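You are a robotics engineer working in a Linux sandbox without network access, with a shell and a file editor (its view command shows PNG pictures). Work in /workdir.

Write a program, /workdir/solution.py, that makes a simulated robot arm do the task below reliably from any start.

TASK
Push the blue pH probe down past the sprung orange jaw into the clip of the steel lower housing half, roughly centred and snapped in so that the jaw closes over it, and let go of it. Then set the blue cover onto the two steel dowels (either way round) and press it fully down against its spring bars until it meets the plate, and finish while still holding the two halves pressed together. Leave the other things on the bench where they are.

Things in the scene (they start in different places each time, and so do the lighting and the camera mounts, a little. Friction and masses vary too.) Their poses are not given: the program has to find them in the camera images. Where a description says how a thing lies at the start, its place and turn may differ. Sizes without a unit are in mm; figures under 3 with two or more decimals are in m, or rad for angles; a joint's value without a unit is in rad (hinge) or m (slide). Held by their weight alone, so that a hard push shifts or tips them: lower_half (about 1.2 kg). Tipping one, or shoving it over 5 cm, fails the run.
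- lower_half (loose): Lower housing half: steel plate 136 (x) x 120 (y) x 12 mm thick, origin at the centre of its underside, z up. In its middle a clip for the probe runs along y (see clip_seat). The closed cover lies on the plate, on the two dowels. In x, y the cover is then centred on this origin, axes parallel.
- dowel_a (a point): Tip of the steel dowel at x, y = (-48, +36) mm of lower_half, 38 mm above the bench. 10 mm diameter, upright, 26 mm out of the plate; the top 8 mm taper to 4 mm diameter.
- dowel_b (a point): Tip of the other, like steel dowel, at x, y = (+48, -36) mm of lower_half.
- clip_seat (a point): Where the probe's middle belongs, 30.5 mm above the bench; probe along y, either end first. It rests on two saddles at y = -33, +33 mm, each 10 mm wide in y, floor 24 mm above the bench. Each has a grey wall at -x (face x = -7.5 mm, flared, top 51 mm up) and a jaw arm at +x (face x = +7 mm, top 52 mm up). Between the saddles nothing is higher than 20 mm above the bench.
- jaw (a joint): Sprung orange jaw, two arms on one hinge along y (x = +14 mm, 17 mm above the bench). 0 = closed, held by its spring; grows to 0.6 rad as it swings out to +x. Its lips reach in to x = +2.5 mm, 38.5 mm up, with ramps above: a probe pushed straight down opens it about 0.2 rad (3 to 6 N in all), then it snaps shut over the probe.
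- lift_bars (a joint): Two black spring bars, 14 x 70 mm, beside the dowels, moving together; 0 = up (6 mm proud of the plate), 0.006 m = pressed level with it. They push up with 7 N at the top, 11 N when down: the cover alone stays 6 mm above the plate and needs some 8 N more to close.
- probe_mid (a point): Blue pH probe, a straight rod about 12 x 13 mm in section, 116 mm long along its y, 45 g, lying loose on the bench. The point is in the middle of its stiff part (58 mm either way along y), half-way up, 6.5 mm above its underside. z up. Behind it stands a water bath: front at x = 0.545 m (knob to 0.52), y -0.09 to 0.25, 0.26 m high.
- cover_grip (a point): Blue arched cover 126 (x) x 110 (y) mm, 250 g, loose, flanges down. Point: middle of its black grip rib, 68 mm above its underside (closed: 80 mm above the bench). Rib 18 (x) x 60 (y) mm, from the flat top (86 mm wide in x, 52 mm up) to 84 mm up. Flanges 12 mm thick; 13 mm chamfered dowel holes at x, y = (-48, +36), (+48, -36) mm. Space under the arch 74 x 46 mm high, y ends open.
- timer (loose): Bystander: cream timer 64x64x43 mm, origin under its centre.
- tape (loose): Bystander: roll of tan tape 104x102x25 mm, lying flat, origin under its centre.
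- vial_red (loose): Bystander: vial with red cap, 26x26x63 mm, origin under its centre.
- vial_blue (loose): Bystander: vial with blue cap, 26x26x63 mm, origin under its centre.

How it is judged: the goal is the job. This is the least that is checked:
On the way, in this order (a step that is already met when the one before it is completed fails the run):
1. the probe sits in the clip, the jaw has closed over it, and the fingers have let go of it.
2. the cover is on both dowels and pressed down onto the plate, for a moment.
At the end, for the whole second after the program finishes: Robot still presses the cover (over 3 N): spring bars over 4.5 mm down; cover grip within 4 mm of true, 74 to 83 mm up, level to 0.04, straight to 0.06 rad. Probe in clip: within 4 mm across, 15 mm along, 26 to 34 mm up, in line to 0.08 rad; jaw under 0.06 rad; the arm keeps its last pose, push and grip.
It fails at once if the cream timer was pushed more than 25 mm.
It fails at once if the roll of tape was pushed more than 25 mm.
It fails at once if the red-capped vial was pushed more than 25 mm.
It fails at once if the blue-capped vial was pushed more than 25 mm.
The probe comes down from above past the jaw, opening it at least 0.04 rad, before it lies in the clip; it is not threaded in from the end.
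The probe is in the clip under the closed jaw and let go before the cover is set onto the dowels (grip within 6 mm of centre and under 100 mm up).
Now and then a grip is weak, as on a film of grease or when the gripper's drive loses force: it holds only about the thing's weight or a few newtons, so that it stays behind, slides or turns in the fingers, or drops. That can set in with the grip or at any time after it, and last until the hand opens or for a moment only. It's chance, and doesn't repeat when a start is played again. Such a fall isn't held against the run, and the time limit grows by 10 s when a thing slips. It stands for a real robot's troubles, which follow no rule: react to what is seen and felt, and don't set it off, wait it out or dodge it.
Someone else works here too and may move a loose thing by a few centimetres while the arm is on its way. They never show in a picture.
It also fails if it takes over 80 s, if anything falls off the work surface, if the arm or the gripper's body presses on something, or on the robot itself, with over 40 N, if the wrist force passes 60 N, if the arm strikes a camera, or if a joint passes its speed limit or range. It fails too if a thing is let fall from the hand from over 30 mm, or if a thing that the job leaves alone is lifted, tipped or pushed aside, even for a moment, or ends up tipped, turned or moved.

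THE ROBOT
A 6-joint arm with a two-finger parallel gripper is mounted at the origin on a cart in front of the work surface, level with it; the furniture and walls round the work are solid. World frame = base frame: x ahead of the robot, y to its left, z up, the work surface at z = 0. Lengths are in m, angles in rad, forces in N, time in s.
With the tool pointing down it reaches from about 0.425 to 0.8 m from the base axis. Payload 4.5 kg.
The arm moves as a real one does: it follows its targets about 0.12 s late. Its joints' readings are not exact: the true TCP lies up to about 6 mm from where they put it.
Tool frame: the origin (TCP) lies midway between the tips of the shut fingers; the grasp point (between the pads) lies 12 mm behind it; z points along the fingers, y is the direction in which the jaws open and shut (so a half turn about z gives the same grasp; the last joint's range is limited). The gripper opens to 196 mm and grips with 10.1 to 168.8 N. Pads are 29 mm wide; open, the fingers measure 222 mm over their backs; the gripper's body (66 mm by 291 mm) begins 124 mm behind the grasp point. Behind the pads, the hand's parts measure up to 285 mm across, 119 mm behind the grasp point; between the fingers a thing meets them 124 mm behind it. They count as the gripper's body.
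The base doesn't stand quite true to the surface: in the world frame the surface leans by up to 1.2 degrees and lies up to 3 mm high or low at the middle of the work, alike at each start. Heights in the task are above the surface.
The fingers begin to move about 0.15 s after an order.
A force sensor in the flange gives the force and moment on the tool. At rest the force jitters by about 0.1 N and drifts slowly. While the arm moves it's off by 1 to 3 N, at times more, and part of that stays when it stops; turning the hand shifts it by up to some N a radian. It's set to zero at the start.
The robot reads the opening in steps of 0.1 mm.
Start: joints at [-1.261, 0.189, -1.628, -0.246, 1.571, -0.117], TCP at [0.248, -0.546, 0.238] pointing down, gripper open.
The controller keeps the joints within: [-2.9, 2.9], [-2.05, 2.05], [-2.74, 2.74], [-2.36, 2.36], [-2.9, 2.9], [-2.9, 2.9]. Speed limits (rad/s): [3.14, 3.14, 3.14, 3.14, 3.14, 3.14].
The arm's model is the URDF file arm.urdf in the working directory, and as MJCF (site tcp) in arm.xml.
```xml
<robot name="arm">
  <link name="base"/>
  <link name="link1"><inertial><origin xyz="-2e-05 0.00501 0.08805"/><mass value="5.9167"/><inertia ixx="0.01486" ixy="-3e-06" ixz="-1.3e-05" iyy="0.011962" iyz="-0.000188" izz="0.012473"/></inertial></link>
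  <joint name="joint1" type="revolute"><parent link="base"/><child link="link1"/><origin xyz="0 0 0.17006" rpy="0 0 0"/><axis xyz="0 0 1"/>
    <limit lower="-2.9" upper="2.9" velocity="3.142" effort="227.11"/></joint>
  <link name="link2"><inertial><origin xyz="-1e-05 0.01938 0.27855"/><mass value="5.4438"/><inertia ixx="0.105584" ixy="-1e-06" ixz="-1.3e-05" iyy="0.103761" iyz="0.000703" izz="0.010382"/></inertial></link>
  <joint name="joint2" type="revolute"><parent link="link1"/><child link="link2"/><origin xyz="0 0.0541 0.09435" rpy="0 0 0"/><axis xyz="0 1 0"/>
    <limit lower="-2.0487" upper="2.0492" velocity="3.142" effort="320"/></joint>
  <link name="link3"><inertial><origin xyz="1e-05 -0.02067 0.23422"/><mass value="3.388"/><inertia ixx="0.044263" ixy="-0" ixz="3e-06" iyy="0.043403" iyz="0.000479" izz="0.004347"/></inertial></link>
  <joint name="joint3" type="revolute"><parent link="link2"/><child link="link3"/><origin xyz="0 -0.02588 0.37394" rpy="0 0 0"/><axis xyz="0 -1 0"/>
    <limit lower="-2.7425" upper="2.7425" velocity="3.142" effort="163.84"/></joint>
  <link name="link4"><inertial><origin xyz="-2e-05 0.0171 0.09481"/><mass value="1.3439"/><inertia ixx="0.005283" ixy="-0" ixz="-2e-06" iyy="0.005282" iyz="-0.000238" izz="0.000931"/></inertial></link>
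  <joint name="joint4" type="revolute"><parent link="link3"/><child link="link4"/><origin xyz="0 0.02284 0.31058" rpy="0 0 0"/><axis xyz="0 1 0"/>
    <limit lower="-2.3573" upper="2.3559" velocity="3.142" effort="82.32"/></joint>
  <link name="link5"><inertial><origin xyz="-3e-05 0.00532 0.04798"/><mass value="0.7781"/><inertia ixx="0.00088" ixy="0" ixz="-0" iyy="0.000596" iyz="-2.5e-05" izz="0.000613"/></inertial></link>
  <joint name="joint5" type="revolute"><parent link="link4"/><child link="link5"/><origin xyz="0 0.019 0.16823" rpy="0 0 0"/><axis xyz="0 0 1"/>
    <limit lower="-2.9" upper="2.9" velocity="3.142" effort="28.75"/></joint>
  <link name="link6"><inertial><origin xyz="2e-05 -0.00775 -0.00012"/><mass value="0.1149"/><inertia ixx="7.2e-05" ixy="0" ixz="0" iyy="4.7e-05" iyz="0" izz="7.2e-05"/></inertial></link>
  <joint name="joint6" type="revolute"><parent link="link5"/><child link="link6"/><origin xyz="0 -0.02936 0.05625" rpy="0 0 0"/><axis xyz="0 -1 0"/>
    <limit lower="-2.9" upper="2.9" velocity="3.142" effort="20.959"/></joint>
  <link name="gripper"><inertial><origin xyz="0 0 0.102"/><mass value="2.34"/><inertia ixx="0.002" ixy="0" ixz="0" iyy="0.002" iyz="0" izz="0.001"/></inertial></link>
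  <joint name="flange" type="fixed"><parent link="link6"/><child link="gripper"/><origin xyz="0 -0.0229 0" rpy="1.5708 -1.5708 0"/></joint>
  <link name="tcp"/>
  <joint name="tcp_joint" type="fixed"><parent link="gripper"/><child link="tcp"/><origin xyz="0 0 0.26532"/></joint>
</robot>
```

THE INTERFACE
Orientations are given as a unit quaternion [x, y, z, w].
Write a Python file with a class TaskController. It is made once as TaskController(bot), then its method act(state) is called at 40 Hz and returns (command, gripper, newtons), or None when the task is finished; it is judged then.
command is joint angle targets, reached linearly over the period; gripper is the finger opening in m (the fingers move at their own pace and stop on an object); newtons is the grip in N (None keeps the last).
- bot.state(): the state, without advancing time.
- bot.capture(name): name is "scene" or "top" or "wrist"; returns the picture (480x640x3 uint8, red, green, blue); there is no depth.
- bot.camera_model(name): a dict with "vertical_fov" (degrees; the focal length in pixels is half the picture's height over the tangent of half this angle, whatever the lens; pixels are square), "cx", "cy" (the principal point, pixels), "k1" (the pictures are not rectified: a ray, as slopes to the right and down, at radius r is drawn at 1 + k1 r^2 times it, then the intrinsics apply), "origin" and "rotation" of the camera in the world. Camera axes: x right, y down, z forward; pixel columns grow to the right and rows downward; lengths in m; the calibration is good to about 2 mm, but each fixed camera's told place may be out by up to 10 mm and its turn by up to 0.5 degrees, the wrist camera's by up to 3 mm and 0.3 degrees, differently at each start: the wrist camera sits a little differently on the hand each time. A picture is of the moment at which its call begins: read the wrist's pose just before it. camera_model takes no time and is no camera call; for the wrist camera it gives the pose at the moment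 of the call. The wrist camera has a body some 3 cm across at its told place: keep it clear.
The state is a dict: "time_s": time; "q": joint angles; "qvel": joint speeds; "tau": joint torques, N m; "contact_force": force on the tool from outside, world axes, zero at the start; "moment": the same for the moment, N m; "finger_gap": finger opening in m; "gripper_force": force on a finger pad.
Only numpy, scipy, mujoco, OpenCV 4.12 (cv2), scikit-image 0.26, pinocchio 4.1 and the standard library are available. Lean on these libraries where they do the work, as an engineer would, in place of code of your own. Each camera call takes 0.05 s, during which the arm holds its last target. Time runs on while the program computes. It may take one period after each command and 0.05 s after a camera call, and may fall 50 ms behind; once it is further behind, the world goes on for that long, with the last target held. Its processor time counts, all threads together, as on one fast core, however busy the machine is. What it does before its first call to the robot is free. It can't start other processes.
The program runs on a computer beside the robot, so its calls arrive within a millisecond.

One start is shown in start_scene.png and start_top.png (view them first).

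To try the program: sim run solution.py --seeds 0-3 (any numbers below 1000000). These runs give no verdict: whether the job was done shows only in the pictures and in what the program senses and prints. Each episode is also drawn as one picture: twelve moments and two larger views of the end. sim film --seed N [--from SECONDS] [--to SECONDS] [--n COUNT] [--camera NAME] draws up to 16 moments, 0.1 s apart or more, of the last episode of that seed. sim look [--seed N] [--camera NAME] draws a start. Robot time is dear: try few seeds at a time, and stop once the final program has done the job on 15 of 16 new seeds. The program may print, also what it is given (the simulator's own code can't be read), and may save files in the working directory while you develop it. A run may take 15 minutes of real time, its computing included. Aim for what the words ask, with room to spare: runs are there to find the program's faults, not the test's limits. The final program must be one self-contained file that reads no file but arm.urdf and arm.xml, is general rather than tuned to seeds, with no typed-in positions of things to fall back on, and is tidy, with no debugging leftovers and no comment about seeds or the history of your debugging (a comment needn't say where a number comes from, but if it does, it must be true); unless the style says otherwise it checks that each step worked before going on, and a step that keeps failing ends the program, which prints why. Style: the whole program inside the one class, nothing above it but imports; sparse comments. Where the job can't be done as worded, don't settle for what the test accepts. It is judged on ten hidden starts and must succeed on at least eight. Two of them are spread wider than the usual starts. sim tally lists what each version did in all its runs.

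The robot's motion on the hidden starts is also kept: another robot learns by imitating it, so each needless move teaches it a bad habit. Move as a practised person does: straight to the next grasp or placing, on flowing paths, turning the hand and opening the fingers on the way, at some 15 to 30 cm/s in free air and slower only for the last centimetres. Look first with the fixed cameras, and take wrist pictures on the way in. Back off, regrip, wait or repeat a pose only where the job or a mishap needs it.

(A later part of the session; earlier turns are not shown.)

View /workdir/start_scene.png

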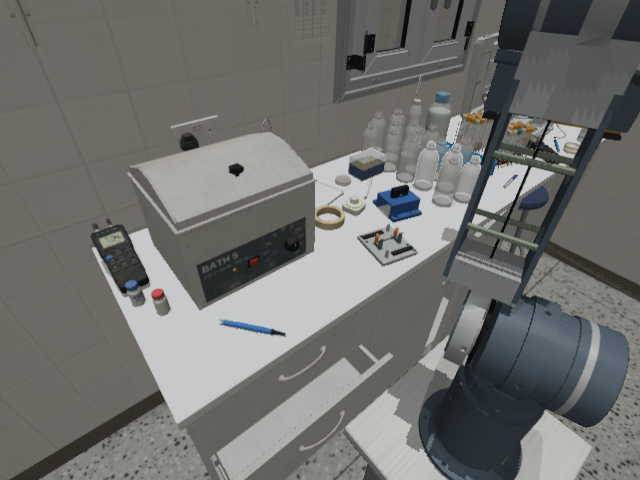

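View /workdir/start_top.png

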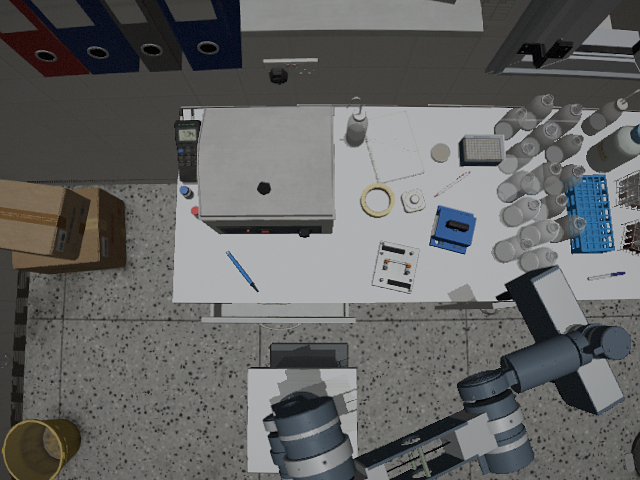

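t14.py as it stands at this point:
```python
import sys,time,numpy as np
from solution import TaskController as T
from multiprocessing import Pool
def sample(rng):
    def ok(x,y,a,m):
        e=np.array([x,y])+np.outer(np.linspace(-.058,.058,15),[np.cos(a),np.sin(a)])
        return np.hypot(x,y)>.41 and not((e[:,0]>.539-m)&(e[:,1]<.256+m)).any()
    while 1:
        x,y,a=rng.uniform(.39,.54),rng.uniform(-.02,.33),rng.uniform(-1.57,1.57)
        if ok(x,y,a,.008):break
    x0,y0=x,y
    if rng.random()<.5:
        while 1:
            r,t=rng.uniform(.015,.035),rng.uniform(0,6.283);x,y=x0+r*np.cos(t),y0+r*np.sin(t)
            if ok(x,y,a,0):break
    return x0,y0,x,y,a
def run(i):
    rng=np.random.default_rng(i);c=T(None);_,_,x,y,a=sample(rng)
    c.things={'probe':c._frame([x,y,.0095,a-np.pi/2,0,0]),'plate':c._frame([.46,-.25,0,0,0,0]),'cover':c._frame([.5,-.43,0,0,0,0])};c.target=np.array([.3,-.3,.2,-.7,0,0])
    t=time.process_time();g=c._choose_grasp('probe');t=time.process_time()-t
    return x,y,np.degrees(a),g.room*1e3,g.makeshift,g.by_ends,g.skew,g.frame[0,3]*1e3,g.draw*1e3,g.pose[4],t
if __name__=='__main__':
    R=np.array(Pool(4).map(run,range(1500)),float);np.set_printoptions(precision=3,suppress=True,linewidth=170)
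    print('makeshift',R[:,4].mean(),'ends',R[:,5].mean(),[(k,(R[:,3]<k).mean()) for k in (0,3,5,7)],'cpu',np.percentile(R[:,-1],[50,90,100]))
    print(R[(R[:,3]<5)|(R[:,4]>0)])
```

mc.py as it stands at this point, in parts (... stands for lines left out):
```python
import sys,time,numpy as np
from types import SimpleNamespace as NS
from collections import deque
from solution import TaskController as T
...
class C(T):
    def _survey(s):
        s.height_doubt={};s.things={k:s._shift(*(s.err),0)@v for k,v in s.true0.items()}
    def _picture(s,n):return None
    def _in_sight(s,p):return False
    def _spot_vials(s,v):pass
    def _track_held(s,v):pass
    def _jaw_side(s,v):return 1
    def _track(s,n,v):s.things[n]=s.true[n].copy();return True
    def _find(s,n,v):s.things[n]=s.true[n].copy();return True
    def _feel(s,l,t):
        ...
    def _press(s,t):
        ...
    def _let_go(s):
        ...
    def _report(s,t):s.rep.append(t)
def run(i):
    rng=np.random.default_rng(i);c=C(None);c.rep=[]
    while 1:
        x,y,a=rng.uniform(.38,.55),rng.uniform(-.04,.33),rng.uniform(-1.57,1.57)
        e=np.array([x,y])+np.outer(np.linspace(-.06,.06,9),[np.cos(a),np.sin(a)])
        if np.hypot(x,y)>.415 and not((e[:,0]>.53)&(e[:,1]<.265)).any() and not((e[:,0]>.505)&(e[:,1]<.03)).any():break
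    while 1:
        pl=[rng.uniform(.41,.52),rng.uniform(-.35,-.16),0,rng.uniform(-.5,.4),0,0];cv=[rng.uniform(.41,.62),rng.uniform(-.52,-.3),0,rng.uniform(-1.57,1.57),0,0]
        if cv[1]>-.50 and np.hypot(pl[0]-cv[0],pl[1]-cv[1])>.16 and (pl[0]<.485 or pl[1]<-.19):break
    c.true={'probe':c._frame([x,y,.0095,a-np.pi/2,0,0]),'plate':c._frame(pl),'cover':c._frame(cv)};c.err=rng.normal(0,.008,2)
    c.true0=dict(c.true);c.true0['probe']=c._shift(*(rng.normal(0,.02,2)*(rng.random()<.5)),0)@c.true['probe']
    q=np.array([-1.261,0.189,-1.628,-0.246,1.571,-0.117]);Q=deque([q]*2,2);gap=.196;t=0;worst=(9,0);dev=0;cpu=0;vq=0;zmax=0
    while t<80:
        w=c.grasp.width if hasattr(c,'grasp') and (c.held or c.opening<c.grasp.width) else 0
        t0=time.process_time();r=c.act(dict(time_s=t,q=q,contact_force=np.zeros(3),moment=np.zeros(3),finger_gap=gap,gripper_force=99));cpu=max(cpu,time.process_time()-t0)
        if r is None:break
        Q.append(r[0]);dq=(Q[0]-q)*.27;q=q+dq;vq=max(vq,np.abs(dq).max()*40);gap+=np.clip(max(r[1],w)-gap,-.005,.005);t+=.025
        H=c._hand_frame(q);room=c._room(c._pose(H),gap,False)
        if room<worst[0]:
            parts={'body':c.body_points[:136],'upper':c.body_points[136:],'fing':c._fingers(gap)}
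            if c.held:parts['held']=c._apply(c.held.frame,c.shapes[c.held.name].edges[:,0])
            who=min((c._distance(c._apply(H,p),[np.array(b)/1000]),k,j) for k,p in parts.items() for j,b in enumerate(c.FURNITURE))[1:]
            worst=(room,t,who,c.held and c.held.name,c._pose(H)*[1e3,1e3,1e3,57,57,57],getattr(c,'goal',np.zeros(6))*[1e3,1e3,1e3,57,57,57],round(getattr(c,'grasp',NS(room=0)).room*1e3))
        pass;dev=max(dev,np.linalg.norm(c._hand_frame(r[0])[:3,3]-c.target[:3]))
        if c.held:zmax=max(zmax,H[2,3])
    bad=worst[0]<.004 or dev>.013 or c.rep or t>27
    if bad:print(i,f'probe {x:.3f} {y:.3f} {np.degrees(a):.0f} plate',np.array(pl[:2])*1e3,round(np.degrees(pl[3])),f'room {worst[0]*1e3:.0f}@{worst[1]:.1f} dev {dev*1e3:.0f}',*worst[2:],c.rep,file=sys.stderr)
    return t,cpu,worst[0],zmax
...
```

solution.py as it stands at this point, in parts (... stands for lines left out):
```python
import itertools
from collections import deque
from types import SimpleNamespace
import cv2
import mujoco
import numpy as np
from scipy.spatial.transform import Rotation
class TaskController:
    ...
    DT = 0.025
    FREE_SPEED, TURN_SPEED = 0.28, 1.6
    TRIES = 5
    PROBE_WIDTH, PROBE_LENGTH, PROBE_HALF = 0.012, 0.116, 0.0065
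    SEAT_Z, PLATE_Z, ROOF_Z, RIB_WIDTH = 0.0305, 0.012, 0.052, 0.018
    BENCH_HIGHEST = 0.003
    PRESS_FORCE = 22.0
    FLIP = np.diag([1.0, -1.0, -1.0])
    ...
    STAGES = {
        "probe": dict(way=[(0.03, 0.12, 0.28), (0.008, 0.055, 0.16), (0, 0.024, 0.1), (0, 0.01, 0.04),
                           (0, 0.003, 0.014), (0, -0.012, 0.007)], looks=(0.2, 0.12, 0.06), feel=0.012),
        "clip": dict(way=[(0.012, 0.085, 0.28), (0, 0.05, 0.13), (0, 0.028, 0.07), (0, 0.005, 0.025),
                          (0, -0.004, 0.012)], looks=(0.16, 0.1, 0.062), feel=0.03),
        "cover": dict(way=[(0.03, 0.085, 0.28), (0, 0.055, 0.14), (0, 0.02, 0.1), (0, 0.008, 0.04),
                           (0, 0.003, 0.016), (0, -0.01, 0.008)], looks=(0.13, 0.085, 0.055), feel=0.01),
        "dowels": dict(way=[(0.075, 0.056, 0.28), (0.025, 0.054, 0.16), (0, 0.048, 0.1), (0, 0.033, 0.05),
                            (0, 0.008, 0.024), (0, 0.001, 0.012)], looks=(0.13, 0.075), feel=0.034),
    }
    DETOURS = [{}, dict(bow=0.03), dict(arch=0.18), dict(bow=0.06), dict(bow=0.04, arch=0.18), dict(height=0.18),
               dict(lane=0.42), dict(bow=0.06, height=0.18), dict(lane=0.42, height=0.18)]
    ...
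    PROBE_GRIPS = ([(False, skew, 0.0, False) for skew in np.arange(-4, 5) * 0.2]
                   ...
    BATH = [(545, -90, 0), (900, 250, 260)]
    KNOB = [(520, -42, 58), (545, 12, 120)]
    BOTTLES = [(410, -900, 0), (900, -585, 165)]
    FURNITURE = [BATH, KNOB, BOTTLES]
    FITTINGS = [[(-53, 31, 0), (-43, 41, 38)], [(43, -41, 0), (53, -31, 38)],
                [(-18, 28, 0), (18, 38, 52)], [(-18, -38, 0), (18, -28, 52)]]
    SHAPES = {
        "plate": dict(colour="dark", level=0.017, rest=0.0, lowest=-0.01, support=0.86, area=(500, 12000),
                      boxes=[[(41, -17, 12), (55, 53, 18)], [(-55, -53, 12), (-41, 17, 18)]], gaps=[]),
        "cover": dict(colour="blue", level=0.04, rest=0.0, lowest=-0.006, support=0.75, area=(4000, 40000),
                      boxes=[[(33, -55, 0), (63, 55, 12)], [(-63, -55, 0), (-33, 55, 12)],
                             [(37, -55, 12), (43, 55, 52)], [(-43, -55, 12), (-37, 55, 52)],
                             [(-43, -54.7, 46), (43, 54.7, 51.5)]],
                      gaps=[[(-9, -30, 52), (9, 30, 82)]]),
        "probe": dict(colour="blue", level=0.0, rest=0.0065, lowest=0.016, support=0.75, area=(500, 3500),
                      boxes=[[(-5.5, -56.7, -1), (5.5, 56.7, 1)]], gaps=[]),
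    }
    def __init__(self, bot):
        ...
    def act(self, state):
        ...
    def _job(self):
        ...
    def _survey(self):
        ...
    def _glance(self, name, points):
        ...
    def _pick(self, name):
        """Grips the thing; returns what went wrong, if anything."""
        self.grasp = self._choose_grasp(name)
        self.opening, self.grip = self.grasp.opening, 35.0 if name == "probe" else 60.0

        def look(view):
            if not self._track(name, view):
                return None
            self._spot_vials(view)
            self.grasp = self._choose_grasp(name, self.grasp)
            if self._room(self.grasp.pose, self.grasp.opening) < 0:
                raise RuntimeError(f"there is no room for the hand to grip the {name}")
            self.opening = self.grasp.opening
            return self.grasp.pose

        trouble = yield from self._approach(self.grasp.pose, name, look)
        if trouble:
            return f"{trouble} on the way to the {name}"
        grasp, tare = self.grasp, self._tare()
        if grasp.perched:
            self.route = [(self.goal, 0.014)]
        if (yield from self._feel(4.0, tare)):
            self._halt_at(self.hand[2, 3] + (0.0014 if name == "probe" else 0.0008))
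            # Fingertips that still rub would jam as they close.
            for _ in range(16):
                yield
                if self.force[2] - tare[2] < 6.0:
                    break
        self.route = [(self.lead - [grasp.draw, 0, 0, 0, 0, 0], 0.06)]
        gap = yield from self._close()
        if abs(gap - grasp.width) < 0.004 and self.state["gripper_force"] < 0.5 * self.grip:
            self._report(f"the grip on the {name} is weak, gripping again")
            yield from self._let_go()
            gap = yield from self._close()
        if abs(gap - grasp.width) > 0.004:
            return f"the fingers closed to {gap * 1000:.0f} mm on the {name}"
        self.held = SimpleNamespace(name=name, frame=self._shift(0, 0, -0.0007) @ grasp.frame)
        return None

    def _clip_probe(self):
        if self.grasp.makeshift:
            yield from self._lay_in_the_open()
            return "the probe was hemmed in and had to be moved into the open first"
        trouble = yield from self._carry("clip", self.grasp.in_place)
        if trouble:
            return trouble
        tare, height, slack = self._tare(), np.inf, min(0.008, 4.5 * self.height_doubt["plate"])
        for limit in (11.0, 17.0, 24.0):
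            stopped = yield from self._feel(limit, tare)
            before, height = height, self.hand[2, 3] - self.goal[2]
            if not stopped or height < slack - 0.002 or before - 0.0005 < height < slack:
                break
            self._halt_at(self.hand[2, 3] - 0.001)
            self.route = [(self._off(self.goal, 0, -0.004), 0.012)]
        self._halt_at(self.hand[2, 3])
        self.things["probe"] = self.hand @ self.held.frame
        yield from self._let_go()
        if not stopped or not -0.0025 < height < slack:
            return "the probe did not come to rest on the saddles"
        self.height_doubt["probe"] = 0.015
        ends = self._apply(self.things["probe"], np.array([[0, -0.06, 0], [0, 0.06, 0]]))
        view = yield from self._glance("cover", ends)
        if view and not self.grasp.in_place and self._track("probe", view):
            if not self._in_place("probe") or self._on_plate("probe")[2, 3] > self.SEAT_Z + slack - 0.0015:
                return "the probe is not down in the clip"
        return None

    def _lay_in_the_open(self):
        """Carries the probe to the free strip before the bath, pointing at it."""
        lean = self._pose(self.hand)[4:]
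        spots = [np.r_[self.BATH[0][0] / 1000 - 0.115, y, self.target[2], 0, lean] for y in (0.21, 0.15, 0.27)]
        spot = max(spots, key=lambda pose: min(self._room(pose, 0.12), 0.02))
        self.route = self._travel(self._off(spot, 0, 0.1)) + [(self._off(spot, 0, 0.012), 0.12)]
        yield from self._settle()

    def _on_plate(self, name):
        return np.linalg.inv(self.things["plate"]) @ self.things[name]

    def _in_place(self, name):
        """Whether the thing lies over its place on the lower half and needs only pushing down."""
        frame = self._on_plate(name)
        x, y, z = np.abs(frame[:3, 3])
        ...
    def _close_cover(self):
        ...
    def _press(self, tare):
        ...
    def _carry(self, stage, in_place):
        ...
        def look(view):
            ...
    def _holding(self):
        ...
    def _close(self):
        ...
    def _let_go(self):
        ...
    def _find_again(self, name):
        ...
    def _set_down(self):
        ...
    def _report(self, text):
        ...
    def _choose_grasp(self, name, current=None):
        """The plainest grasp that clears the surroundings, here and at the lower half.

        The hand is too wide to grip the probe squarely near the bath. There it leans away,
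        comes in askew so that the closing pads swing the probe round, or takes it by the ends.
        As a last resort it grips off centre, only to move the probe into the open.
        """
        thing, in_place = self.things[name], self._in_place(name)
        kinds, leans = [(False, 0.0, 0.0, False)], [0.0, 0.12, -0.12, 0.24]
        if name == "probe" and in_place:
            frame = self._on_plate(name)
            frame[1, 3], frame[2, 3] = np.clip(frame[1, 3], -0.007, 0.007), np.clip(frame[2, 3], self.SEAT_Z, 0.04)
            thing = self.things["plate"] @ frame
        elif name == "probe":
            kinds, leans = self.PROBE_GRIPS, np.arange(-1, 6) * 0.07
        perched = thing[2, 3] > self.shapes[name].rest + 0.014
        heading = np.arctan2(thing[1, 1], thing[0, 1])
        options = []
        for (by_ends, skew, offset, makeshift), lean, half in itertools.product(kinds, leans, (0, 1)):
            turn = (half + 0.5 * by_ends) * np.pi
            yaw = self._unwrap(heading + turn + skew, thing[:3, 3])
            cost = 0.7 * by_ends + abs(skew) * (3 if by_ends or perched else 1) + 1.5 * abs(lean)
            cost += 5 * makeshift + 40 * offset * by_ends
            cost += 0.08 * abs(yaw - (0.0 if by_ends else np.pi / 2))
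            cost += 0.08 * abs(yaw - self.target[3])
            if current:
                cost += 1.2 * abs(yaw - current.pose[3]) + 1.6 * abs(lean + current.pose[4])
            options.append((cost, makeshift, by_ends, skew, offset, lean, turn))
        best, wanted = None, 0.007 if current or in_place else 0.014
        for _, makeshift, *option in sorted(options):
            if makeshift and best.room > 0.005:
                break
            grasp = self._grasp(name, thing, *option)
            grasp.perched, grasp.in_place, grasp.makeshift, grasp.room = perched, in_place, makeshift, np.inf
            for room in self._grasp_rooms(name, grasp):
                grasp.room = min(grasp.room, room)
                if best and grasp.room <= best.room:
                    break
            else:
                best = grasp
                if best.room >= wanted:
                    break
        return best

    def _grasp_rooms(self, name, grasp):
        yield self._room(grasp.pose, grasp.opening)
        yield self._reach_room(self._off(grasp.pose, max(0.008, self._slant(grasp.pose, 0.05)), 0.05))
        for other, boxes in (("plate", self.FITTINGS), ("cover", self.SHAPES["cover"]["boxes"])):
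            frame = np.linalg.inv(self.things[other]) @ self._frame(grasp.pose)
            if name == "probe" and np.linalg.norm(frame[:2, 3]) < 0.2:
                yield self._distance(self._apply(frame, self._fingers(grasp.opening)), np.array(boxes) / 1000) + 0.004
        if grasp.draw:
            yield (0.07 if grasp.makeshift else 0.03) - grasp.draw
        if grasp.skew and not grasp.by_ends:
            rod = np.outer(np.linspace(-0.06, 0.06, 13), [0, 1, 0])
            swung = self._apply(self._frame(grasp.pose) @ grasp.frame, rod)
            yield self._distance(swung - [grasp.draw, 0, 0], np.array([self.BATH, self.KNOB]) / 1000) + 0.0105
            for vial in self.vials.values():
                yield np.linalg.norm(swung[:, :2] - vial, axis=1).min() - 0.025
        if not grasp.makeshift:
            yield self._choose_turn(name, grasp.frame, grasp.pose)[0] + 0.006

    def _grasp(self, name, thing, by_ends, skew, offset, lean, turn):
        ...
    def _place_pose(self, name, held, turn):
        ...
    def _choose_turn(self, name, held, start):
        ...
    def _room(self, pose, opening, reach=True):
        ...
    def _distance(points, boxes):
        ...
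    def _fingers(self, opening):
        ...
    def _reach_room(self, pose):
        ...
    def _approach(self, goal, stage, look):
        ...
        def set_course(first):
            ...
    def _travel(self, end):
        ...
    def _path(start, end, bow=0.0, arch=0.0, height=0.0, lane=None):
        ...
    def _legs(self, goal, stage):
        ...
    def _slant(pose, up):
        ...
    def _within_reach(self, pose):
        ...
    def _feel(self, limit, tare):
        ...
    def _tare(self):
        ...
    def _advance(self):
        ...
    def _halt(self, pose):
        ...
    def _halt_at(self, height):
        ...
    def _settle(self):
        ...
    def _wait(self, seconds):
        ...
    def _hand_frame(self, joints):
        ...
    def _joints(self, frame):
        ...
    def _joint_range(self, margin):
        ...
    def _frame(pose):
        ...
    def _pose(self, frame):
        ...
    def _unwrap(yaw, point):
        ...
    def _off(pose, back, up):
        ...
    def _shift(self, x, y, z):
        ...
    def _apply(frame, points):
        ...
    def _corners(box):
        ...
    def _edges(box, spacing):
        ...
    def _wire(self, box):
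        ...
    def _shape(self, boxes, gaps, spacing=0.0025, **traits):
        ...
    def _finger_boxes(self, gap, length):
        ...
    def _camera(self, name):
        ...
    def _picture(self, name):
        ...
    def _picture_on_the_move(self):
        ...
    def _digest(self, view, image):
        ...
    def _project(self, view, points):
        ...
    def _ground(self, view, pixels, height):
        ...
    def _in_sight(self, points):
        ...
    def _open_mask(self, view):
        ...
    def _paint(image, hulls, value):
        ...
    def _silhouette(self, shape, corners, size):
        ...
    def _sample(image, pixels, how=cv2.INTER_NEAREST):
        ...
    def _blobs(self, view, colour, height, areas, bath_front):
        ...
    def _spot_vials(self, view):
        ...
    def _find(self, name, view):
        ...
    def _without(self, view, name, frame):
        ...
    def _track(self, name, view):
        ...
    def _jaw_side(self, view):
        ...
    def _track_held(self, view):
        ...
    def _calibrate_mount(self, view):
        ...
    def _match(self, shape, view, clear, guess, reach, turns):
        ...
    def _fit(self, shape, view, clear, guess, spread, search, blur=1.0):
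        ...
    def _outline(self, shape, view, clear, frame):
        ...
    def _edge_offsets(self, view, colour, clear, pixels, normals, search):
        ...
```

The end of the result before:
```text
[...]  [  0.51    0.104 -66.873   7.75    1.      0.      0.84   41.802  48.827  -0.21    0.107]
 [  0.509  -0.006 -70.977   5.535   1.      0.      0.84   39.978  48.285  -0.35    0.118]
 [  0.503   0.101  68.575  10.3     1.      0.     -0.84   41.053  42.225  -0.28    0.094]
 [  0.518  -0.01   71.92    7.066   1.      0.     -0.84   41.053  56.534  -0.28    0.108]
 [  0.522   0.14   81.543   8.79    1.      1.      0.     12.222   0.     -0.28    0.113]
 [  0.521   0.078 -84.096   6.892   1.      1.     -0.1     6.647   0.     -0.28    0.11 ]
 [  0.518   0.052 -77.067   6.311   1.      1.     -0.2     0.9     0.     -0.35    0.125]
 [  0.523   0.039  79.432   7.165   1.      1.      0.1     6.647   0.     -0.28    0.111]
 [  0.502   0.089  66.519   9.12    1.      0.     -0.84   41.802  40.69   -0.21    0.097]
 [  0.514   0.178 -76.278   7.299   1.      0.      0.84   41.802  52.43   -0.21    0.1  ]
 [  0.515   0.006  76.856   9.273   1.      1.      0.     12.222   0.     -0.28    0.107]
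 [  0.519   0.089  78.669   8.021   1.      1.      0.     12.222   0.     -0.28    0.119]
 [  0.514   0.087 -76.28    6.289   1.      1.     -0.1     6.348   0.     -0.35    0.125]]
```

```bash
cd /workdir && cat > e5.py <<'EOF'
exec(open('ed.py').read())
R('''            turn = (half + 0.5 * by_ends) * np.pi
''','''            if skew and not by_ends and lean > 0.25:
                continue  # The raised corner of a fingertip would ride up on the probe.
            turn = (half + 0.5 * by_ends) * np.pi
''')
R('''        self.route = [(self.lead - [grasp.draw, 0, 0, 0, 0, 0], 0.06)]
''','''        self.route = [(self.lead - [grasp.draw, 0, 0, 0, 0, 0], 0.06)]
        if grasp.draw > 0.03:
            self.grip = 15.0
''')
W()
EOF
python e5.py; OMP_NUM_THREADS=1 python t14.py
```

```text
makeshift 0.019333333333333334 ends 0.27466666666666667 [(0, np.float64(0.0006666666666666666)), (3, np.float64(0.0013333333333333333)), (5, np.float64(0.002)), (7, np.float64(0.011333333333333334))] cpu [0.008 0.033 0.106]
[[  0.511   0.182 -66.81    5.925   1.      0.      0.     39.978   0.     -0.35    0.061]
 [  0.503   0.057 -68.15    6.6     1.      1.     -0.2     0.9     0.     -0.35    0.106]
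 [  0.505   0.163  61.391  14.393   1.      0.     -0.84   41.802  43.374  -0.21    0.077]
 [  0.518   0.182 -76.185   5.551   1.      1.      0.     12.222   0.     -0.28    0.094]
 [  0.517   0.192 -76.355   6.247   1.      1.      0.     12.222   0.     -0.28    0.095]
 [  0.521   0.084 -74.222  -0.886   1.      1.     -0.2     0.9     0.     -0.35    0.096]
 [  0.538   0.096  89.429   0.782   1.      1.      0.     11.796   0.     -0.35    0.098]
 [  0.514   0.09   75.52    7.978   1.      1.      0.     12.222   0.     -0.28    0.083]
 [  0.528   0.12   85.394   8.149   1.      1.      0.     12.222   0.     -0.28    0.085]
 [  0.51    0.104 -66.873   7.75    1.      0.      0.84   41.802  48.827  -0.21    0.085]
 [  0.508   0.175  63.896  10.143   1.      0.     -0.84   41.802  46.211  -0.21    0.079]
 [  0.502  -0.006  61.46    5.342   1.      0.      0.     39.978   0.     -0.35    0.056]
 [  0.51    0.238 -60.742  18.02    1.      0.      0.     42.281   0.     -0.07    0.04 ]
 [  0.509  -0.006 -70.977   6.499   1.      1.      0.     12.222   0.     -0.28    0.095]
 [  0.503   0.101  68.575  11.387   1.      1.      0.1     6.647   0.     -0.28    0.089]
 [  0.518  -0.01   71.92    4.589   1.      1.      0.2     0.9     0.     -0.35    0.099]
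 [  0.503  -0.012  58.687   8.946   1.      0.      0.     39.978   0.     -0.35    0.047]
 [  0.498   0.083  60.605   6.687   1.      0.     -0.84   42.214  36.198  -0.14    0.082]
 [  0.522   0.14   81.543   8.79    1.      1.      0.     12.222   0.     -0.28    0.091]
 [  0.521   0.078 -84.096   6.892   1.      1.     -0.1     6.647   0.     -0.28    0.091]
 [  0.518   0.052 -77.067   6.311   1.      1.     -0.2     0.9     0.     -0.35    0.096]
 [  0.523   0.039  79.432   7.165   1.      1.      0.1     6.647   0.     -0.28    0.094]
 [  0.502   0.089  66.519   9.12    1.      0.     -0.84   41.802  40.69   -0.21    0.081]
 [  0.514   0.178 -76.278   7.299   1.      0.      0.84   41.802  52.43   -0.21    0.088]
 [  0.502   0.105  62.148  14.381   1.      0.     -0.84   41.802  40.596  -0.21    0.08 ]
 [  0.515   0.006  76.856   9.273   1.      1.      0.     12.222   0.     -0.28    0.096]
 [  0.519   0.089  78.669   8.021   1.      1.      0.     12.222   0.     -0.28    0.089]
 [  0.515   0.24  -77.225  10.963   1.      0.      0.    -42.281   0.      0.07    0.049]
 [  0.514   0.087 -76.28    6.289   1.      1.     -0.1     6.348   0.     -0.35    0.097]]
```

```bash
cd /workdir && cat > e6.py <<'EOF'
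exec(open('ed.py').read())
R('''            yield (0.07 if grasp.makeshift else 0.03) - grasp.draw
''','''            yield (0.07 if grasp.makeshift else 0.03) - grasp.draw
            yield self._reach_room(grasp.pose - [grasp.draw, 0, 0, 0, 0, 0]) + 0.004
''')
M('_lay_in_the_open','''
    def _lay_in_the_open(self):
        """Carries the probe to the free strip before the bath."""
        lean = np.zeros(2) if self.grasp.by_ends else self.target[4:]
        spots = [np.r_[self.BATH[0][0] / 1000 - 0.11, y, self.target[2], 0, lean]
                 for y in (np.clip(self.target[1], 0.08, 0.21), 0.21, 0.15, 0.27)]
        spot = max(spots, key=lambda pose: min(self._room(pose, 0.14), 0.015))
        self.route = self._travel(self._off(spot, 0, 0.1)) + [(self._off(spot, 0, 0.016), 0.12)]
        yield from self._settle()
''')
W()
m=open('mc.py').read()
a=m.index("    while 1:\n        x,y,a=");b=m.index("    while 1:\n        pl=")
m=m[:a]+"""    from t14 import sample
    while 1:
        x0,y0,x,y,a=sample(rng)
        if len(sys.argv)<3 or x+.058*abs(np.cos(a))>.52 and y<.3:break
"""+m[b:]
m=m.replace("c._shift(*(rng.normal(0,.02,2)*(rng.random()<.5)),0)","c._shift(x0-x,y0-y,0)")
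m=m.replace("bad=worst[0]<.004 or dev>.013 or c.rep or t>27","bad=worst[0]<.004 or dev>.013 or len(c.rep)>1 or t>40 or t<12")
open('mc.py','w').write(m)
EOF
python e6.py; OMP_NUM_THREADS=1 python mc.py 300 2>&1 >d/mc.out| cut -c1-260; sort d/mc.out | uniq -c;  OMP_NUM_THREADS=1 python mc.py 300 hard 2>&1 >d/mc.out| cut -c1-260; sort d/mc.out | uniq -c
```

```text
multiprocessing.pool.RemoteTraceback: 
"""
Traceback (most recent call last):
  File "/workdir/mc.py", line 40, in run
    t0=time.process_time();r=c.act(dict(time_s=t,q=q,contact_force=np.zeros(3),moment=np.zeros(3),finger_gap=gap,gripper_force=99));cpu=max(cpu,time.process_time()-t0)
                             ~~~~~^^^^^^^^^^^^^^^^^^^^^^^^^^^^^^^^^^^^^^^^^^^^^^^^^^^^^^^^^^^^^^^^^^^^^^^^^^^^^^^^^^^^^^^^^^^^^^^^^
  File "/workdir/solution.py", line 98, in act
    next(self.script)
    ~~~~^^^^^^^^^^^^^
  File "/workdir/solution.py", line 119, in _job
    trouble = (yield from self._pick(name)) or (yield from place())
                                                ^^^^^^^^^^^^^^^^^^
  File "/workdir/solution.py", line 199, in _clip_probe
    tare, height, slack = self._tare(), np.inf, min(0.008, 4.5 * self.height_doubt["plate"])
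                                                                 ~~~~~~~~~~~~~~~~~^^^^^^^^^
KeyError: 'plate'
"""

The above exception was the direct cause of the following exception:

Traceback (most recent call last):
  File "/workdir/mc.py", line 56, in <module>
    R=np.array(Pool(4).map(run,range(int(sys.argv[1]))));np.set_printoptions(precision=3);print(np.percentile(R,[0,10,50,90,100],axis=0),file=sys.stderr)
               ~~~~~~~~~~~^^^^^^^^^^^^^^^^^^^^^^^^^^^^^
KeyError: 'plate'
multiprocessing.pool.RemoteTraceback: 
"""
Traceback (most recent call last):
  File "/workdir/mc.py", line 40, in run
    t0=time.process_time();r=c.act(dict(time_s=t,q=q,contact_force=np.zeros(3),moment=np.zeros(3),finger_gap=gap,gripper_force=99));cpu=max(cpu,time.process_time()-t0)
                             ~~~~~^^^^^^^^^^^^^^^^^^^^^^^^^^^^^^^^^^^^^^^^^^^^^^^^^^^^^^^^^^^^^^^^^^^^^^^^^^^^^^^^^^^^^^^^^^^^^^^^^
  File "/workdir/solution.py", line 98, in act
    next(self.script)
    ~~~~^^^^^^^^^^^^^
  File "/workdir/solution.py", line 119, in _job
    trouble = (yield from self._pick(name)) or (yield from place())
                                                ^^^^^^^^^^^^^^^^^^
  File "/workdir/solution.py", line 199, in _clip_probe
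    tare, height, slack = self._tare(), np.inf, min(0.008, 4.5 * self.height_doubt["plate"])
                                                                 ~~~~~~~~~~~~~~~~~^^^^^^^^^
KeyError: 'plate'
"""

The above exception was the direct cause of the following exception:

Traceback (most recent call last):
  File "/workdir/mc.py", line 56, in <module>
    R=np.array(Pool(4).map(run,range(int(sys.argv[1]))));np.set_printoptions(precision=3);print(np.percentile(R,[0,10,50,90,100],axis=0),file=sys.stderr)
               ~~~~~~~~~~~^^^^^^^^^^^^^^^^^^^^^^^^^^^^^
KeyError: 'plate'
```

```bash
cd /workdir && sed -i 's/s.height_doubt={};/s.height_doubt={"plate":.0012};/' mc.py; OMP_NUM_THREADS=1 python mc.py 300 2>&1 >d/mc.out| cut -c1-230; sort d/mc.out | uniq -c;  OMP_NUM_THREADS=1 python mc.py 300 hard 2>&1 >d/mc.out| cut -c1-230; sort d/mc.out | uniq -c
```

```text
0 probe 0.512 0.058 -83 plate [ 477. -211.] -1 room -4@3.1 dev 3 ('fing', 1) None [499.  56.  60.   7. -20.   0.] [507.  57.   8.   7. -20.   0.] 7 []
57 probe 0.505 0.163 61 plate [ 457. -212.] -14 room -16@5.2 dev 0 ('held', 0) probe [466. 126.  13.  13. -12.   0.] [485. 126.   6.  13. -12.   0.] 14 ['the probe was hemmed in and had to be moved into the open first']
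23 probe 0.511 0.182 -67 plate [ 479. -209.] -28 room -17@5.6 dev 2 ('held', 0) probe [479. 222.  15. -35. -12.   0.] [495. 221.   6. -35. -12.   0.] 14 ['the probe was hemmed in and had to be moved into the open first']
27 probe 0.503 0.057 -68 plate [ 411. -312.] -14 room 1@3.1 dev 0 ('fing', 1) None [491.  53.  53.  10. -20.   0.] [503.  57.   8.  10. -20.   0.] 7 ['the probe was hemmed in and had to be moved into the open first']
29 probe 0.415 0.159 3 plate [ 413. -169.] 20 room 4@7.7 dev 3 ('body', 0) probe [ 416. -175.   91.  109.    0.    0.] [ 414. -169.   25.  109.    0.    0.] 22 []
13 probe 0.535 0.274 56 plate [ 478. -350.] 18 room 4@6.6 dev 1 ('held', 0) probe [536. 282. 121. -89.  -8.   0.] [ 476. -344.   27.  108.   -8.   -0.] 8 []
37 probe 0.496 0.212 -78 plate [ 445. -264.] 22 room 3@5.5 dev 7 ('held', 0) probe [492. 212.   8. -32. -12.   0.] [ 433. -257.   28.  111.  -12.    0.] 11 []
115 probe 0.491 0.140 -51 plate [ 438. -251.] -20 room 1@5.0 dev 5 ('held', 0) probe [488. 140.   8. -16. -12.   0.] [ 434. -235.   28.   69.  -12.    0.] 14 []
116 probe 0.416 0.287 82 plate [ 466. -236.] -13 room 4@3.3 dev 0 ('body', 0) None [419. 274. 130.  91.   4.  -0.] [416. 287.   4.  93.   4.   0.] 21 []
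141 probe 0.480 0.314 -90 plate [ 419. -195.] 3 room 0@3.5 dev 0 ('body', 0) None [481. 287. 127.  88.   0.   0.] [480. 314.   3.  90.   0.   0.] 20 []
123 probe 0.499 -0.018 -50 plate [ 498. -252.] -17 room -8@5.1 dev 7 ('held', 1) probe [471. -18.  62.  -4. -12.   0.] [ 504. -253.   28.   73.  -12.    0.] 8 []
89 probe 0.497 0.234 42 plate [ 496. -224.] -13 room -2@5.5 dev 0 ('held', 0) probe [490. 235.   8.  -4. -12.   0.] [ 497. -224.   28.   76.  -12.    0.] 10 []
154 probe 0.496 0.193 -53 plate [ 418. -226.] -11 room -2@5.2 dev 5 ('held', 0) probe [492. 193.   9. -19. -12.   0.] [ 430. -231.   28.   79.  -12.    0.] 13 []
215 probe 0.527 -0.004 89 plate [ 430. -203.] -18 room 3@5.1 dev 2 ('held', 1) probe [507.  -4.  53.  -1. -20.   0.] [ 428. -199.   30.  -18.  -13.    0.] 8 []
198 probe 0.510 0.268 -74 plate [ 505. -234.] -20 room -2@5.5 dev 2 ('held', 0) probe [508. 268.   8. -51. -12.   0.] [ 500. -243.   28.   70.  -12.    0.] 11 []
218 probe 0.483 0.019 -43 plate [ 499. -317.] 21 room -0@5.3 dev 6 ('held', 1) probe [464.  14.  88.  -7. -12.   0.] [ 494. -313.   28.  110.  -12.    0.] 14 []
219 probe 0.493 0.083 56 plate [ 435. -195.] -27 room 3@4.9 dev 4 ('held', 0) probe [487.  83.   9.  10. -12.   0.] [ 424. -197.   28.   63.  -12.    0.] 9 []
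203 probe 0.521 0.084 -74 plate [ 478. -267.] 8 room 73@0.2 dev 0 ('fing', 2) None [ 249. -544.  238.  -65.   -0.    0.] [0. 0. 0. 0. 0. 0.] 0 []
170 probe 0.508 0.315 65 plate [ 430. -165.] -27 room 3@3.5 dev 0 ('body', 0) None [497. 298. 132.  85.   0.   0.] [508. 315.   3.  87.   0.   0.] 19 []
206 probe 0.538 0.096 89 plate [ 486. -255.] 7 room -0@4.1 dev 1 ('fing', 1) None [524.  96.  15.  -1. -20.   0.] [526.  96.   8.  -1. -20.   0.] 1 ['the probe was hemmed in and had to be moved into the open first']
237 probe 0.462 0.009 -53 plate [ 456. -275.] -1 room 2@5.3 dev 5 ('held', 1) probe [462.  -2. 111. -14.  -4.   0.] [ 455. -273.   26.   88.   -4.   -0.] 15 []
238 probe 0.452 0.279 82 plate [ 439. -255.] -27 room 0@3.4 dev 0 ('body', 0) None [448. 271. 127.  90.   4.  -0.] [452. 279.   4.  92.   4.   0.] 10 []
240 probe 0.485 -0.034 -47 plate [ 462. -276.] 0 room -3@5.0 dev 7 ('held', 1) probe [473. -32.  62. -12. -12.   0.] [ 460. -281.   28.   90.  -12.    0.] 14 []
293 probe 0.412 0.284 74 plate [ 468. -171.] 3 room 3@3.3 dev 0 ('body', 0) None [412. 274. 132.  94.   0.   0.] [412. 284.   3.  96.   0.   0.] 16 []
278 probe 0.478 0.074 86 plate [ 468. -198.] -25 room -4@8.8 dev 1 ('body', 0) None [ 471. -204.  117.  -26.   -8.    0.] [ 468. -198.   27.  -25.   -8.    0.] 12 []
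[[ 2.35   0.005 -0.017  0.   ]
 [15.075  0.006  0.006  0.12 ]
 [16.25   0.019  0.017  0.12 ]
 [18.205  0.038  0.026  0.18 ]
 [25.275  0.095  0.073  0.18 ]]
    299 Probe clipped in, cover pressed down.
      1 Stopped: there is no room for the hand to grip the probe
0 probe 0.530 0.266 -89 plate [ 414. -211.] -20 room 3@3.4 dev 0 ('fing', 0) None [504. 269. 182.  85.   0.   0.] [530. 266.   8.  -4. -20.   0.] 6 []
57 probe 0.505 0.163 61 plate [ 457. -212.] -14 room -16@5.2 dev 0 ('held', 0) probe [466. 126.  13.  13. -12.   0.] [485. 126.   6.  13. -12.   0.] 14 ['the probe was hemmed in and had to be moved into the open first']
21 probe 0.495 0.058 -57 plate [ 462. -205.] 3 room 0@4.8 dev 9 ('held', 0) probe [488.  58.   9. -11. -12.   0.] [ 455. -215.   28.   92.  -12.    0.] 13 []
23 probe 0.511 0.182 -67 plate [ 479. -209.] -28 room -17@5.6 dev 2 ('held', 0) probe [479. 222.  15. -35. -12.   0.] [495. 221.   6. -35. -12.   0.] 14 ['the probe was hemmed in and had to be moved into the open first']
3 probe 0.498 0.057 59 plate [ 434. -187.] -22 room -13@4.9 dev 6 ('held', 0) probe [ 462.   20.    7. -168.   -0.    0.] [ 477.   20.    3. -168.    0.    0.] 11 ['the probe was hemmed in and had to be moved into the open first']
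24 probe 0.505 0.200 -70 plate [ 459. -307.] -24 room -14@5.6 dev 0 ('held', 0) probe [479. 240.  10. -37. -12.   0.] [491. 239.   6. -37. -12.  -0.] 14 ['the probe was hemmed in and had to be moved into the open first']
5 probe 0.492 0.090 54 plate [ 452. -214.] 3 room 3@4.9 dev 7 ('held', 0) probe [486.  90.   9.   8. -12.   0.] [ 460. -218.   28.   92.  -12.    0.] 11 []
46 probe 0.534 0.216 88 plate [ 470. -265.] -19 room 1@16.8 dev 0 ('body', 0) probe [443. 157. 179. 129.   4.  18.] [ 470. -265.   26.   71.    4.    0.] 15 ['the probe was hemmed in and had to be moved into the open first']
27 probe 0.503 0.057 -68 plate [ 411. -312.] -14 room 1@3.1 dev 0 ('fing', 1) None [491.  53.  53.  10. -20.   0.] [503.  57.   8.  10. -20.   0.] 7 ['the probe was hemmed in and had to be moved into the open first']
28 probe 0.500 0.139 59 plate [ 428. -263.] 8 room -13@5.1 dev 1 ('held', 0) probe [463. 103.  10.  11. -12.   0.] [479. 104.   6.  11. -12.   0.] 11 ['the probe was hemmed in and had to be moved into the open first']
49 probe 0.488 -0.015 50 plate [ 478. -269.] 7 room -7@5.3 dev 0 ('held', 1) probe [478. -25.  95.  28. -12.   0.] [ 491. -262.   28.   96.  -12.    0.] 7 []
68 probe 0.497 0.184 -58 plate [ 511. -301.] -24 room -2@5.2 dev 0 ('held', 0) probe [494. 184.   9. -23. -12.   0.] [ 518. -314.   28.   66.  -12.    0.] 13 []
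70 probe 0.502 0.217 56 plate [ 520. -251.] -21 room 1@7.7 dev 0 ('body', 0) probe [ 484. -220.  112.  -22.  -12.    0.] [ 520. -251.   28.  -21.  -12.    0.] 11 []
12 probe 0.507 0.050 -66 plate [ 412. -170.] -22 room -18@5.2 dev 3 ('held', 0) probe [469.  89.  15. -18. -12.   0.] [490.  89.   6. -18. -12.  -0.] 6 ['the probe was hemmed in and had to be moved into the open first']
13 probe 0.535 0.274 56 plate [ 478. -350.] 18 room 4@6.6 dev 1 ('held', 0) probe [536. 282. 121. -89.  -8.   0.] [ 476. -344.   27.  108.   -8.   -0.] 8 []
72 probe 0.502 0.008 63 plate [ 435. -180.] 17 room -12@4.5 dev 1 ('held', 0) probe [475. -29.   9.  31. -12.   0.] [483. -29.   6.  31. -12.   0.] 12 ['the probe was hemmed in and had to be moved into the open first']
15 probe 0.500 0.072 -61 plate [ 460. -212.] 10 room -14@5.2 dev 0 ('held', 0) probe [462. 109.  10. -12. -12.   0.] [479. 109.   6. -12. -12.   0.] 14 ['the probe was hemmed in and had to be moved into the open first']
74 probe 0.537 0.296 78 plate [ 506. -230.] 15 room 3@6.6 dev 0 ('held', 0) probe [538. 304. 121. -91.  -8.   0.] [ 488. -234.   27.  105.   -8.    0.] 8 []
34 probe 0.504 0.043 66 plate [ 510. -328.] -9 room -16@4.8 dev 0 ('held', 0) probe [468.   4.  13.  18. -12.   0.] [487.   4.   6.  18. -12.   0.] 7 ['the probe was hemmed in and had to be moved into the open first']
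115 probe 0.491 0.140 -51 plate [ 438. -251.] -20 room 1@5.0 dev 5 ('held', 0) probe [488. 140.   8. -16. -12.   0.] [ 434. -235.   28.   69.  -12.    0.] 14 []
133 probe 0.507 0.064 -71 plate [ 509. -209.] -15 room 1@3.0 dev 0 ('fing', 1) None [494.  62.  55.   8. -20.   0.] [507.  64.   8.   8. -20.   0.] 7 ['the probe was hemmed in and had to be moved into the open first']
119 probe 0.481 0.033 -35 plate [ 419. -251.] -22 room 2@5.3 dev 1 ('held', 1) probe [472.  28. 100. -11.  -8.   0.] [ 411. -245.   27.   67.   -8.    0.] 11 []
86 probe 0.480 0.024 -7 plate [ 424. -339.] -10 room -1@5.4 dev 0 ('held', 1) probe [471.   9. 116.  -4.  -8.   0.] [ 423. -339.   27.   79.   -8.    0.] 11 []
104 probe 0.513 0.041 -82 plate [ 454. -294.] 9 room 1@3.0 dev 0 ('fing', 1) None [501.  39.  53.   4. -20.   0.] [513.  41.   8.   4. -20.   0.] 7 []
123 probe 0.499 -0.018 -50 plate [ 498. -252.] -17 room -8@5.1 dev 7 ('held', 1) probe [471. -18.  62.  -4. -12.   0.] [ 504. -253.   28.   73.  -12.    0.] 8 []
139 probe 0.506 0.061 67 plate [ 419. -326.] -22 room -17@4.9 dev 0 ('held', 0) probe [470.  22.  13.  18. -12.   0.] [489.  22.   6.  18. -12.  -0.] 7 ['the probe was hemmed in and had to be moved into the open first']
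88 probe 0.507 0.030 -59 plate [ 510. -245.] 21 room -18@5.1 dev 0 ('held', 0) probe [465.  66.  15. -11. -12.   0.] [485.  66.   6. -11. -12.   0.] 9 ['the probe was hemmed in and had to be moved into the open first']
125 probe 0.491 0.003 55 plate [ 490. -198.] 1 room -3@5.4 dev 4 ('held', 1) probe [472.  -8. 112.  13. -12.   0.] [ 489. -204.   28.   91.  -12.    0.] 11 []
106 probe 0.517 0.126 69 plate [ 432. -288.] 23 room 2@4.7 dev 5 ('fing', 0) None [516. 127.   9.  -9. -20.   0.] [517. 126.   8.  -9. -20.  -0.] 1 ['the probe was hemmed in and had to be moved into the open first']
89 probe 0.497 0.234 42 plate [ 496. -224.] -13 room -2@5.5 dev 0 ('held', 0) probe [490. 235.   8.  -4. -12.   0.] [ 497. -224.   28.   76.  -12.    0.] 10 []
126 probe 0.502 0.034 -71 plate [ 423. -212.] -4 room 1@3.1 dev 0 ('fing', 1) None [488.  29.  52.  14. -20.   0.] [502.  34.   8.  14. -20.   0.] 6 []
91 probe 0.489 0.100 -46 plate [ 489. -225.] -25 room 3@4.9 dev 5 ('held', 0) probe [486. 100.   8. -12. -12.   0.] [ 476. -224.   28.   65.  -12.    0.] 14 []
142 probe 0.502 0.014 62 plate [ 476. -236.] 5 room -12@4.6 dev 0 ('held', 0) probe [475. -23.   9.  29. -12.   0.] [482. -23.   6.  29. -12.   0.] 13 ['the probe was hemmed in and had to be moved into the open first']
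143 probe 0.530 0.241 60 plate [ 431. -248.] -5 room 4@5.4 dev 1 ('held', 0) probe [530. 241.  10. -30. -20.   0.] [ 427. -249.   30.   -5.  -20.    0.] 11 []
93 probe 0.498 0.154 -60 plate [ 450. -251.] -24 room -2@5.2 dev 3 ('held', 0) probe [491. 154.   8. -14. -12.   0.] [ 446. -241.   28.   65.  -12.    0.] 11 []
144 probe 0.491 0.153 47 plate [ 437. -309.] 14 room 3@5.1 dev 2 ('held', 0) probe [485. 153.   9.   2. -12.   0.] [ 444. -307.   28.  104.  -12.    0.] 14 []
110 probe 0.495 0.115 60 plate [ 462. -194.] -9 room -13@4.9 dev 1 ('held', 0) probe [462.  78.   9.  12. -12.   0.] [474.  78.   6.  12. -12.   0.] 7 ['the probe was hemmed in and had to be moved into the open first']
146 probe 0.491 0.011 -53 plate [ 441. -163.] -21 room -6@5.5 dev 5 ('held', 1) probe [470.   7. 107.  -5. -12.   0.] [ 446. -167.   28.   69.  -12.    0.] 14 []
111 probe 0.469 -0.000 -27 plate [ 484. -317.] 10 room 1@5.2 dev 3 ('held', 1) probe [463. -10. 111. -12.  -8.   0.] [ 482. -323.   27.  100.   -8.    0.] 22 []
152 probe 0.517 -0.002 -70 plate [ 421. -267.] -14 room 3@4.3 dev 1 ('fing', 0) None [516.  -2.   9.   9. -20.   0.] [516.  -2.   8.   9. -20.   0.] 2 ['the probe was hemmed in and had to be moved into the open first']
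112 probe 0.498 -0.003 58 plate [ 414. -258.] -3 room -12@4.6 dev 1 ('held', 0) probe [470. -38.   8.  26. -12.   0.] [476. -38.   6.  26. -12.   0.] 14 ['the probe was hemmed in and had to be moved into the open first']
154 probe 0.496 0.193 -53 plate [ 418. -226.] -11 room -2@5.2 dev 5 ('held', 0) probe [492. 193.   9. -19. -12.   0.] [ 430. -231.   28.   79.  -12.    0.] 13 []
113 probe 0.497 0.191 -54 plate [ 475. -242.] -15 room -4@5.3 dev 3 ('held', 0) probe [494. 191.   8. -19. -12.   0.] [ 467. -230.   28.   75.  -12.    0.] 12 []
192 probe 0.509 0.131 63 plate [ 518. -226.] -5 room -18@5.2 dev 0 ('held', 0) probe [470.  93.  15.  15. -12.   0.] [490.  94.   6.  15. -12.   0.] 9 ['the probe was hemmed in and had to be moved into the open first']
175 probe 0.487 0.008 -46 plate [ 475. -312.] -5 room -9@5.1 dev 5 ('held', 1) probe [472.  10.  67. -12. -12.   0.] [ 461. -322.   28.   84.  -12.    0.] 14 []
177 probe 0.503 0.166 -66 plate [ 498. -192.] -6 room -5@5.2 dev 8 ('held', 0) probe [496. 166.   9. -20. -12.   0.] [ 485. -187.   28.   84.  -12.    0.] 7 []
178 probe 0.504 0.127 -58 plate [ 496. -197.] -9 room -14@5.3 dev 3 ('held', 0) probe [469. 163.  11. -26. -12.   0.] [482. 162.   6. -26. -12.   0.] 13 ['the probe was hemmed in and had to be moved into the open first']
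179 probe 0.492 -0.032 -36 plate [ 501. -336.] -9 room -5@5.0 dev 4 ('held', 1) probe [473. -30.  62. -13. -12.   0.] [ 504. -338.   28.   81.  -12.    0.] 14 []
215 probe 0.527 -0.004 89 plate [ 430. -203.] -18 room 3@5.1 dev 2 ('held', 1) probe [507.  -4.  53.  -1. -20.   0.] [ 428. -199.   30.  -18.  -13.    0.] 8 []
180 probe 0.511 -0.015 -78 plate [ 516. -210.] -23 room 3@8.1 dev 3 ('body', 0) None [ 512. -209.   59.  -23.  -27.    0.] [ 512. -209.   29.  -23.  -27.    0.] 5 []
198 probe 0.510 0.268 -74 plate [ 505. -234.] -20 room -2@5.5 dev 2 ('held', 0) probe [508. 268.   8. -51. -12.   0.] [ 500. -243.   28.   70.  -12.    0.] 11 []
218 probe 0.483 0.019 -43 plate [ 499. -317.] 21 room -0@5.3 dev 6 ('held', 1) probe [464.  14.  88.  -7. -12.   0.] [ 494. -313.   28.  110.  -12.    0.] 14 []
168 probe 0.531 0.257 -83 plate [ 476. -167.] 16 room -1@17.0 dev 3 ('body', 0) probe [438. 178. 179. 119.   4.  18.] [ 476. -167.   26.  -74.    4.    0.] 18 ['the probe was hemmed in and had to be moved into the open first']
219 probe 0.493 0.083 56 plate [ 435. -195.] -27 room 3@4.9 dev 4 ('held', 0) probe [487.  83.   9.  10. -12.   0.] [ 424. -197.   28.   63.  -12.    0.] 9 []
185 probe 0.489 0.203 -46 plate [ 450. -195.] 8 room 2@5.2 dev 5 ('held', 0) probe [486. 203.   8. -11. -12.   0.] [ 452. -202.   28.   97.  -12.   -0.] 14 []
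169 probe 0.494 0.182 44 plate [ 441. -206.] -14 room -0@5.2 dev 0 ('held', 0) probe [490. 182.   9.  10. -12.   0.] [ 421. -210.   28.   76.  -12.    0.] 8 []
187 probe 0.488 -0.028 33 plate [ 429. -214.] -2 room -3@5.1 dev 9 ('held', 1) probe [478. -35.  58.  33. -16.   0.] [ 438. -213.   29.   87.  -16.    0.] 13 []
203 probe 0.521 0.084 -74 plate [ 478. -267.] 8 room 73@0.2 dev 0 ('fing', 2) None [ 249. -544.  238.  -65.   -0.    0.] [0. 0. 0. 0. 0. 0.] 0 []
188 probe 0.480 -0.001 -37 plate [ 423. -343.] -6 room -7@5.1 dev 8 ('held', 1) probe [470.  -0.  63.  -3. -12.   0.] [ 433. -344.   28.   84.  -12.    0.] 16 []
248 probe 0.504 0.096 65 plate [ 459. -283.] -16 room -16@5.0 dev 2 ('held', 0) probe [467.  58.  13.  17. -12.   0.] [487.  58.   6.  17. -12.   0.] 7 ['the probe was hemmed in and had to be moved into the open first']
206 probe 0.538 0.096 89 plate [ 486. -255.] 7 room -0@4.1 dev 1 ('fing', 1) None [524.  96.  15.  -1. -20.   0.] [526.  96.   8.  -1. -20.   0.] 1 ['the probe was hemmed in and had to be moved into the open first']
207 probe 0.509 0.085 -79 plate [ 452. -309.] 14 room 1@3.1 dev 5 ('fing', 1) None [496.  84.  55.   6. -20.   0.] [509.  85.   8.   6. -20.   0.] 7 []
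266 probe 0.484 0.031 51 plate [ 432. -293.] 19 room 4@5.5 dev 1 ('held', 1) probe [468.  12. 122.  10. -12.   0.] [ 433. -289.   28.  108.  -12.   -0.] 14 []
208 probe 0.508 0.054 -73 plate [ 414. -170.] 4 room 3@3.2 dev 3 ('fing', 1) None [498.  51.  45.   5. -16.   0.] [508.  54.   7.   5. -16.   0.] 6 ['the probe was hemmed in and had to be moved into the open first']
250 probe 0.548 0.294 33 plate [ 506. -205.] -27 room 1@7.4 dev 0 ('held', 0) probe [ 550.  306.  122. -101.  -12.    0.] [ 508. -209.   28.   62.  -12.    0.] 7 []
285 probe 0.522 0.267 -82 plate [ 433. -189.] -25 room -0@6.0 dev 10 ('held', 0) probe [522. 267.   8. -70. -12.   0.] [ 421. -192.   28.   65.  -12.    0.] 10 []
240 probe 0.485 -0.034 -47 plate [ 462. -276.] 0 room -3@5.0 dev 7 ('held', 1) probe [473. -32.  62. -12. -12.   0.] [ 460. -281.   28.   90.  -12.    0.] 14 []
291 probe 0.487 -0.017 54 plate [ 517. -280.] 5 room -3@4.9 dev 0 ('held', 1) probe [479. -22.  58.  31. -12.   0.] [ 523. -280.   28.   95.  -12.   -0.] 8 []
275 probe 0.467 -0.010 -17 plate [ 514. -250.] -14 room 3@4.9 dev 7 ('held', 1) probe [462.  -9.  52. -17.  -8.   0.] [ 522. -239.   27.   75.   -8.    0.] 22 []
244 probe 0.522 0.059 -87 plate [ 451. -268.] -9 room 0@5.2 dev 1 ('fing', 1) probe [507.  59.  53.  -1. -20.   0.] [ 450. -271.   30.   -8.  -20.   -0.] 5 []
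295 probe 0.537 0.293 64 plate [ 462. -227.] -10 room 4@7.0 dev 0 ('held', 0) probe [538. 293. 121.  87.   4.   0.] [ 462. -220.   26.   79.    4.    0.] 11 []
262 probe 0.497 0.112 -50 plate [ 477. -341.] 15 room -2@5.0 dev 2 ('held', 0) probe [490. 112.   9.  -4. -12.   0.] [ 472. -337.   28.  104.  -12.    0.] 11 []
246 probe 0.496 0.075 60 plate [ 456. -213.] 18 room -12@5.0 dev 9 ('held', 0) probe [462.  39.   8.  11.  -8.   0.] [475.  39.   5.  11.  -8.  -0.] 10 ['the probe was hemmed in and had to be moved into the open first']
263 probe 0.521 0.225 84 plate [ 505. -206.] -26 room -3@9.8 dev 0 ('body', 0) None [ 501. -204.   63.  -26.  -23.    0.] [ 501. -204.   28.  -26.  -23.    0.] 8 []
280 probe 0.499 0.271 28 plate [ 456. -241.] -10 room 4@14.8 dev 0 ('held', 2) cover [ 454. -498.   63.   47.   -0.    0.] [ 456. -241.   65.   79.    0.    0.] 18 []
297 probe 0.536 0.148 -88 plate [ 447. -201.] 9 room 3@5.0 dev 3 ('held', 0) probe [523. 148.  10.   2. -20.   0.] [524. 148.   8.   2. -20.   0.] 5 ['the probe was hemmed in and had to be moved into the open first']
265 probe 0.517 0.062 -83 plate [ 454. -279.] 2 room 1@5.2 dev 0 ('fing', 1) probe [502.  62.  53.   3. -20.   0.] [ 450. -293.   30.    2.  -20.    0.] 5 []
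[[ 2.35   0.005 -0.018  0.   ]
 [15.175  0.009 -0.003  0.12 ]
 [16.788  0.035  0.009  0.12 ]
 [24.277  0.066  0.019  0.18 ]
 [29.     0.108  0.073  0.18 ]]
    223 Probe clipped in, cover pressed down.
      1 Stopped: there is no room for the hand to grip the probe
```

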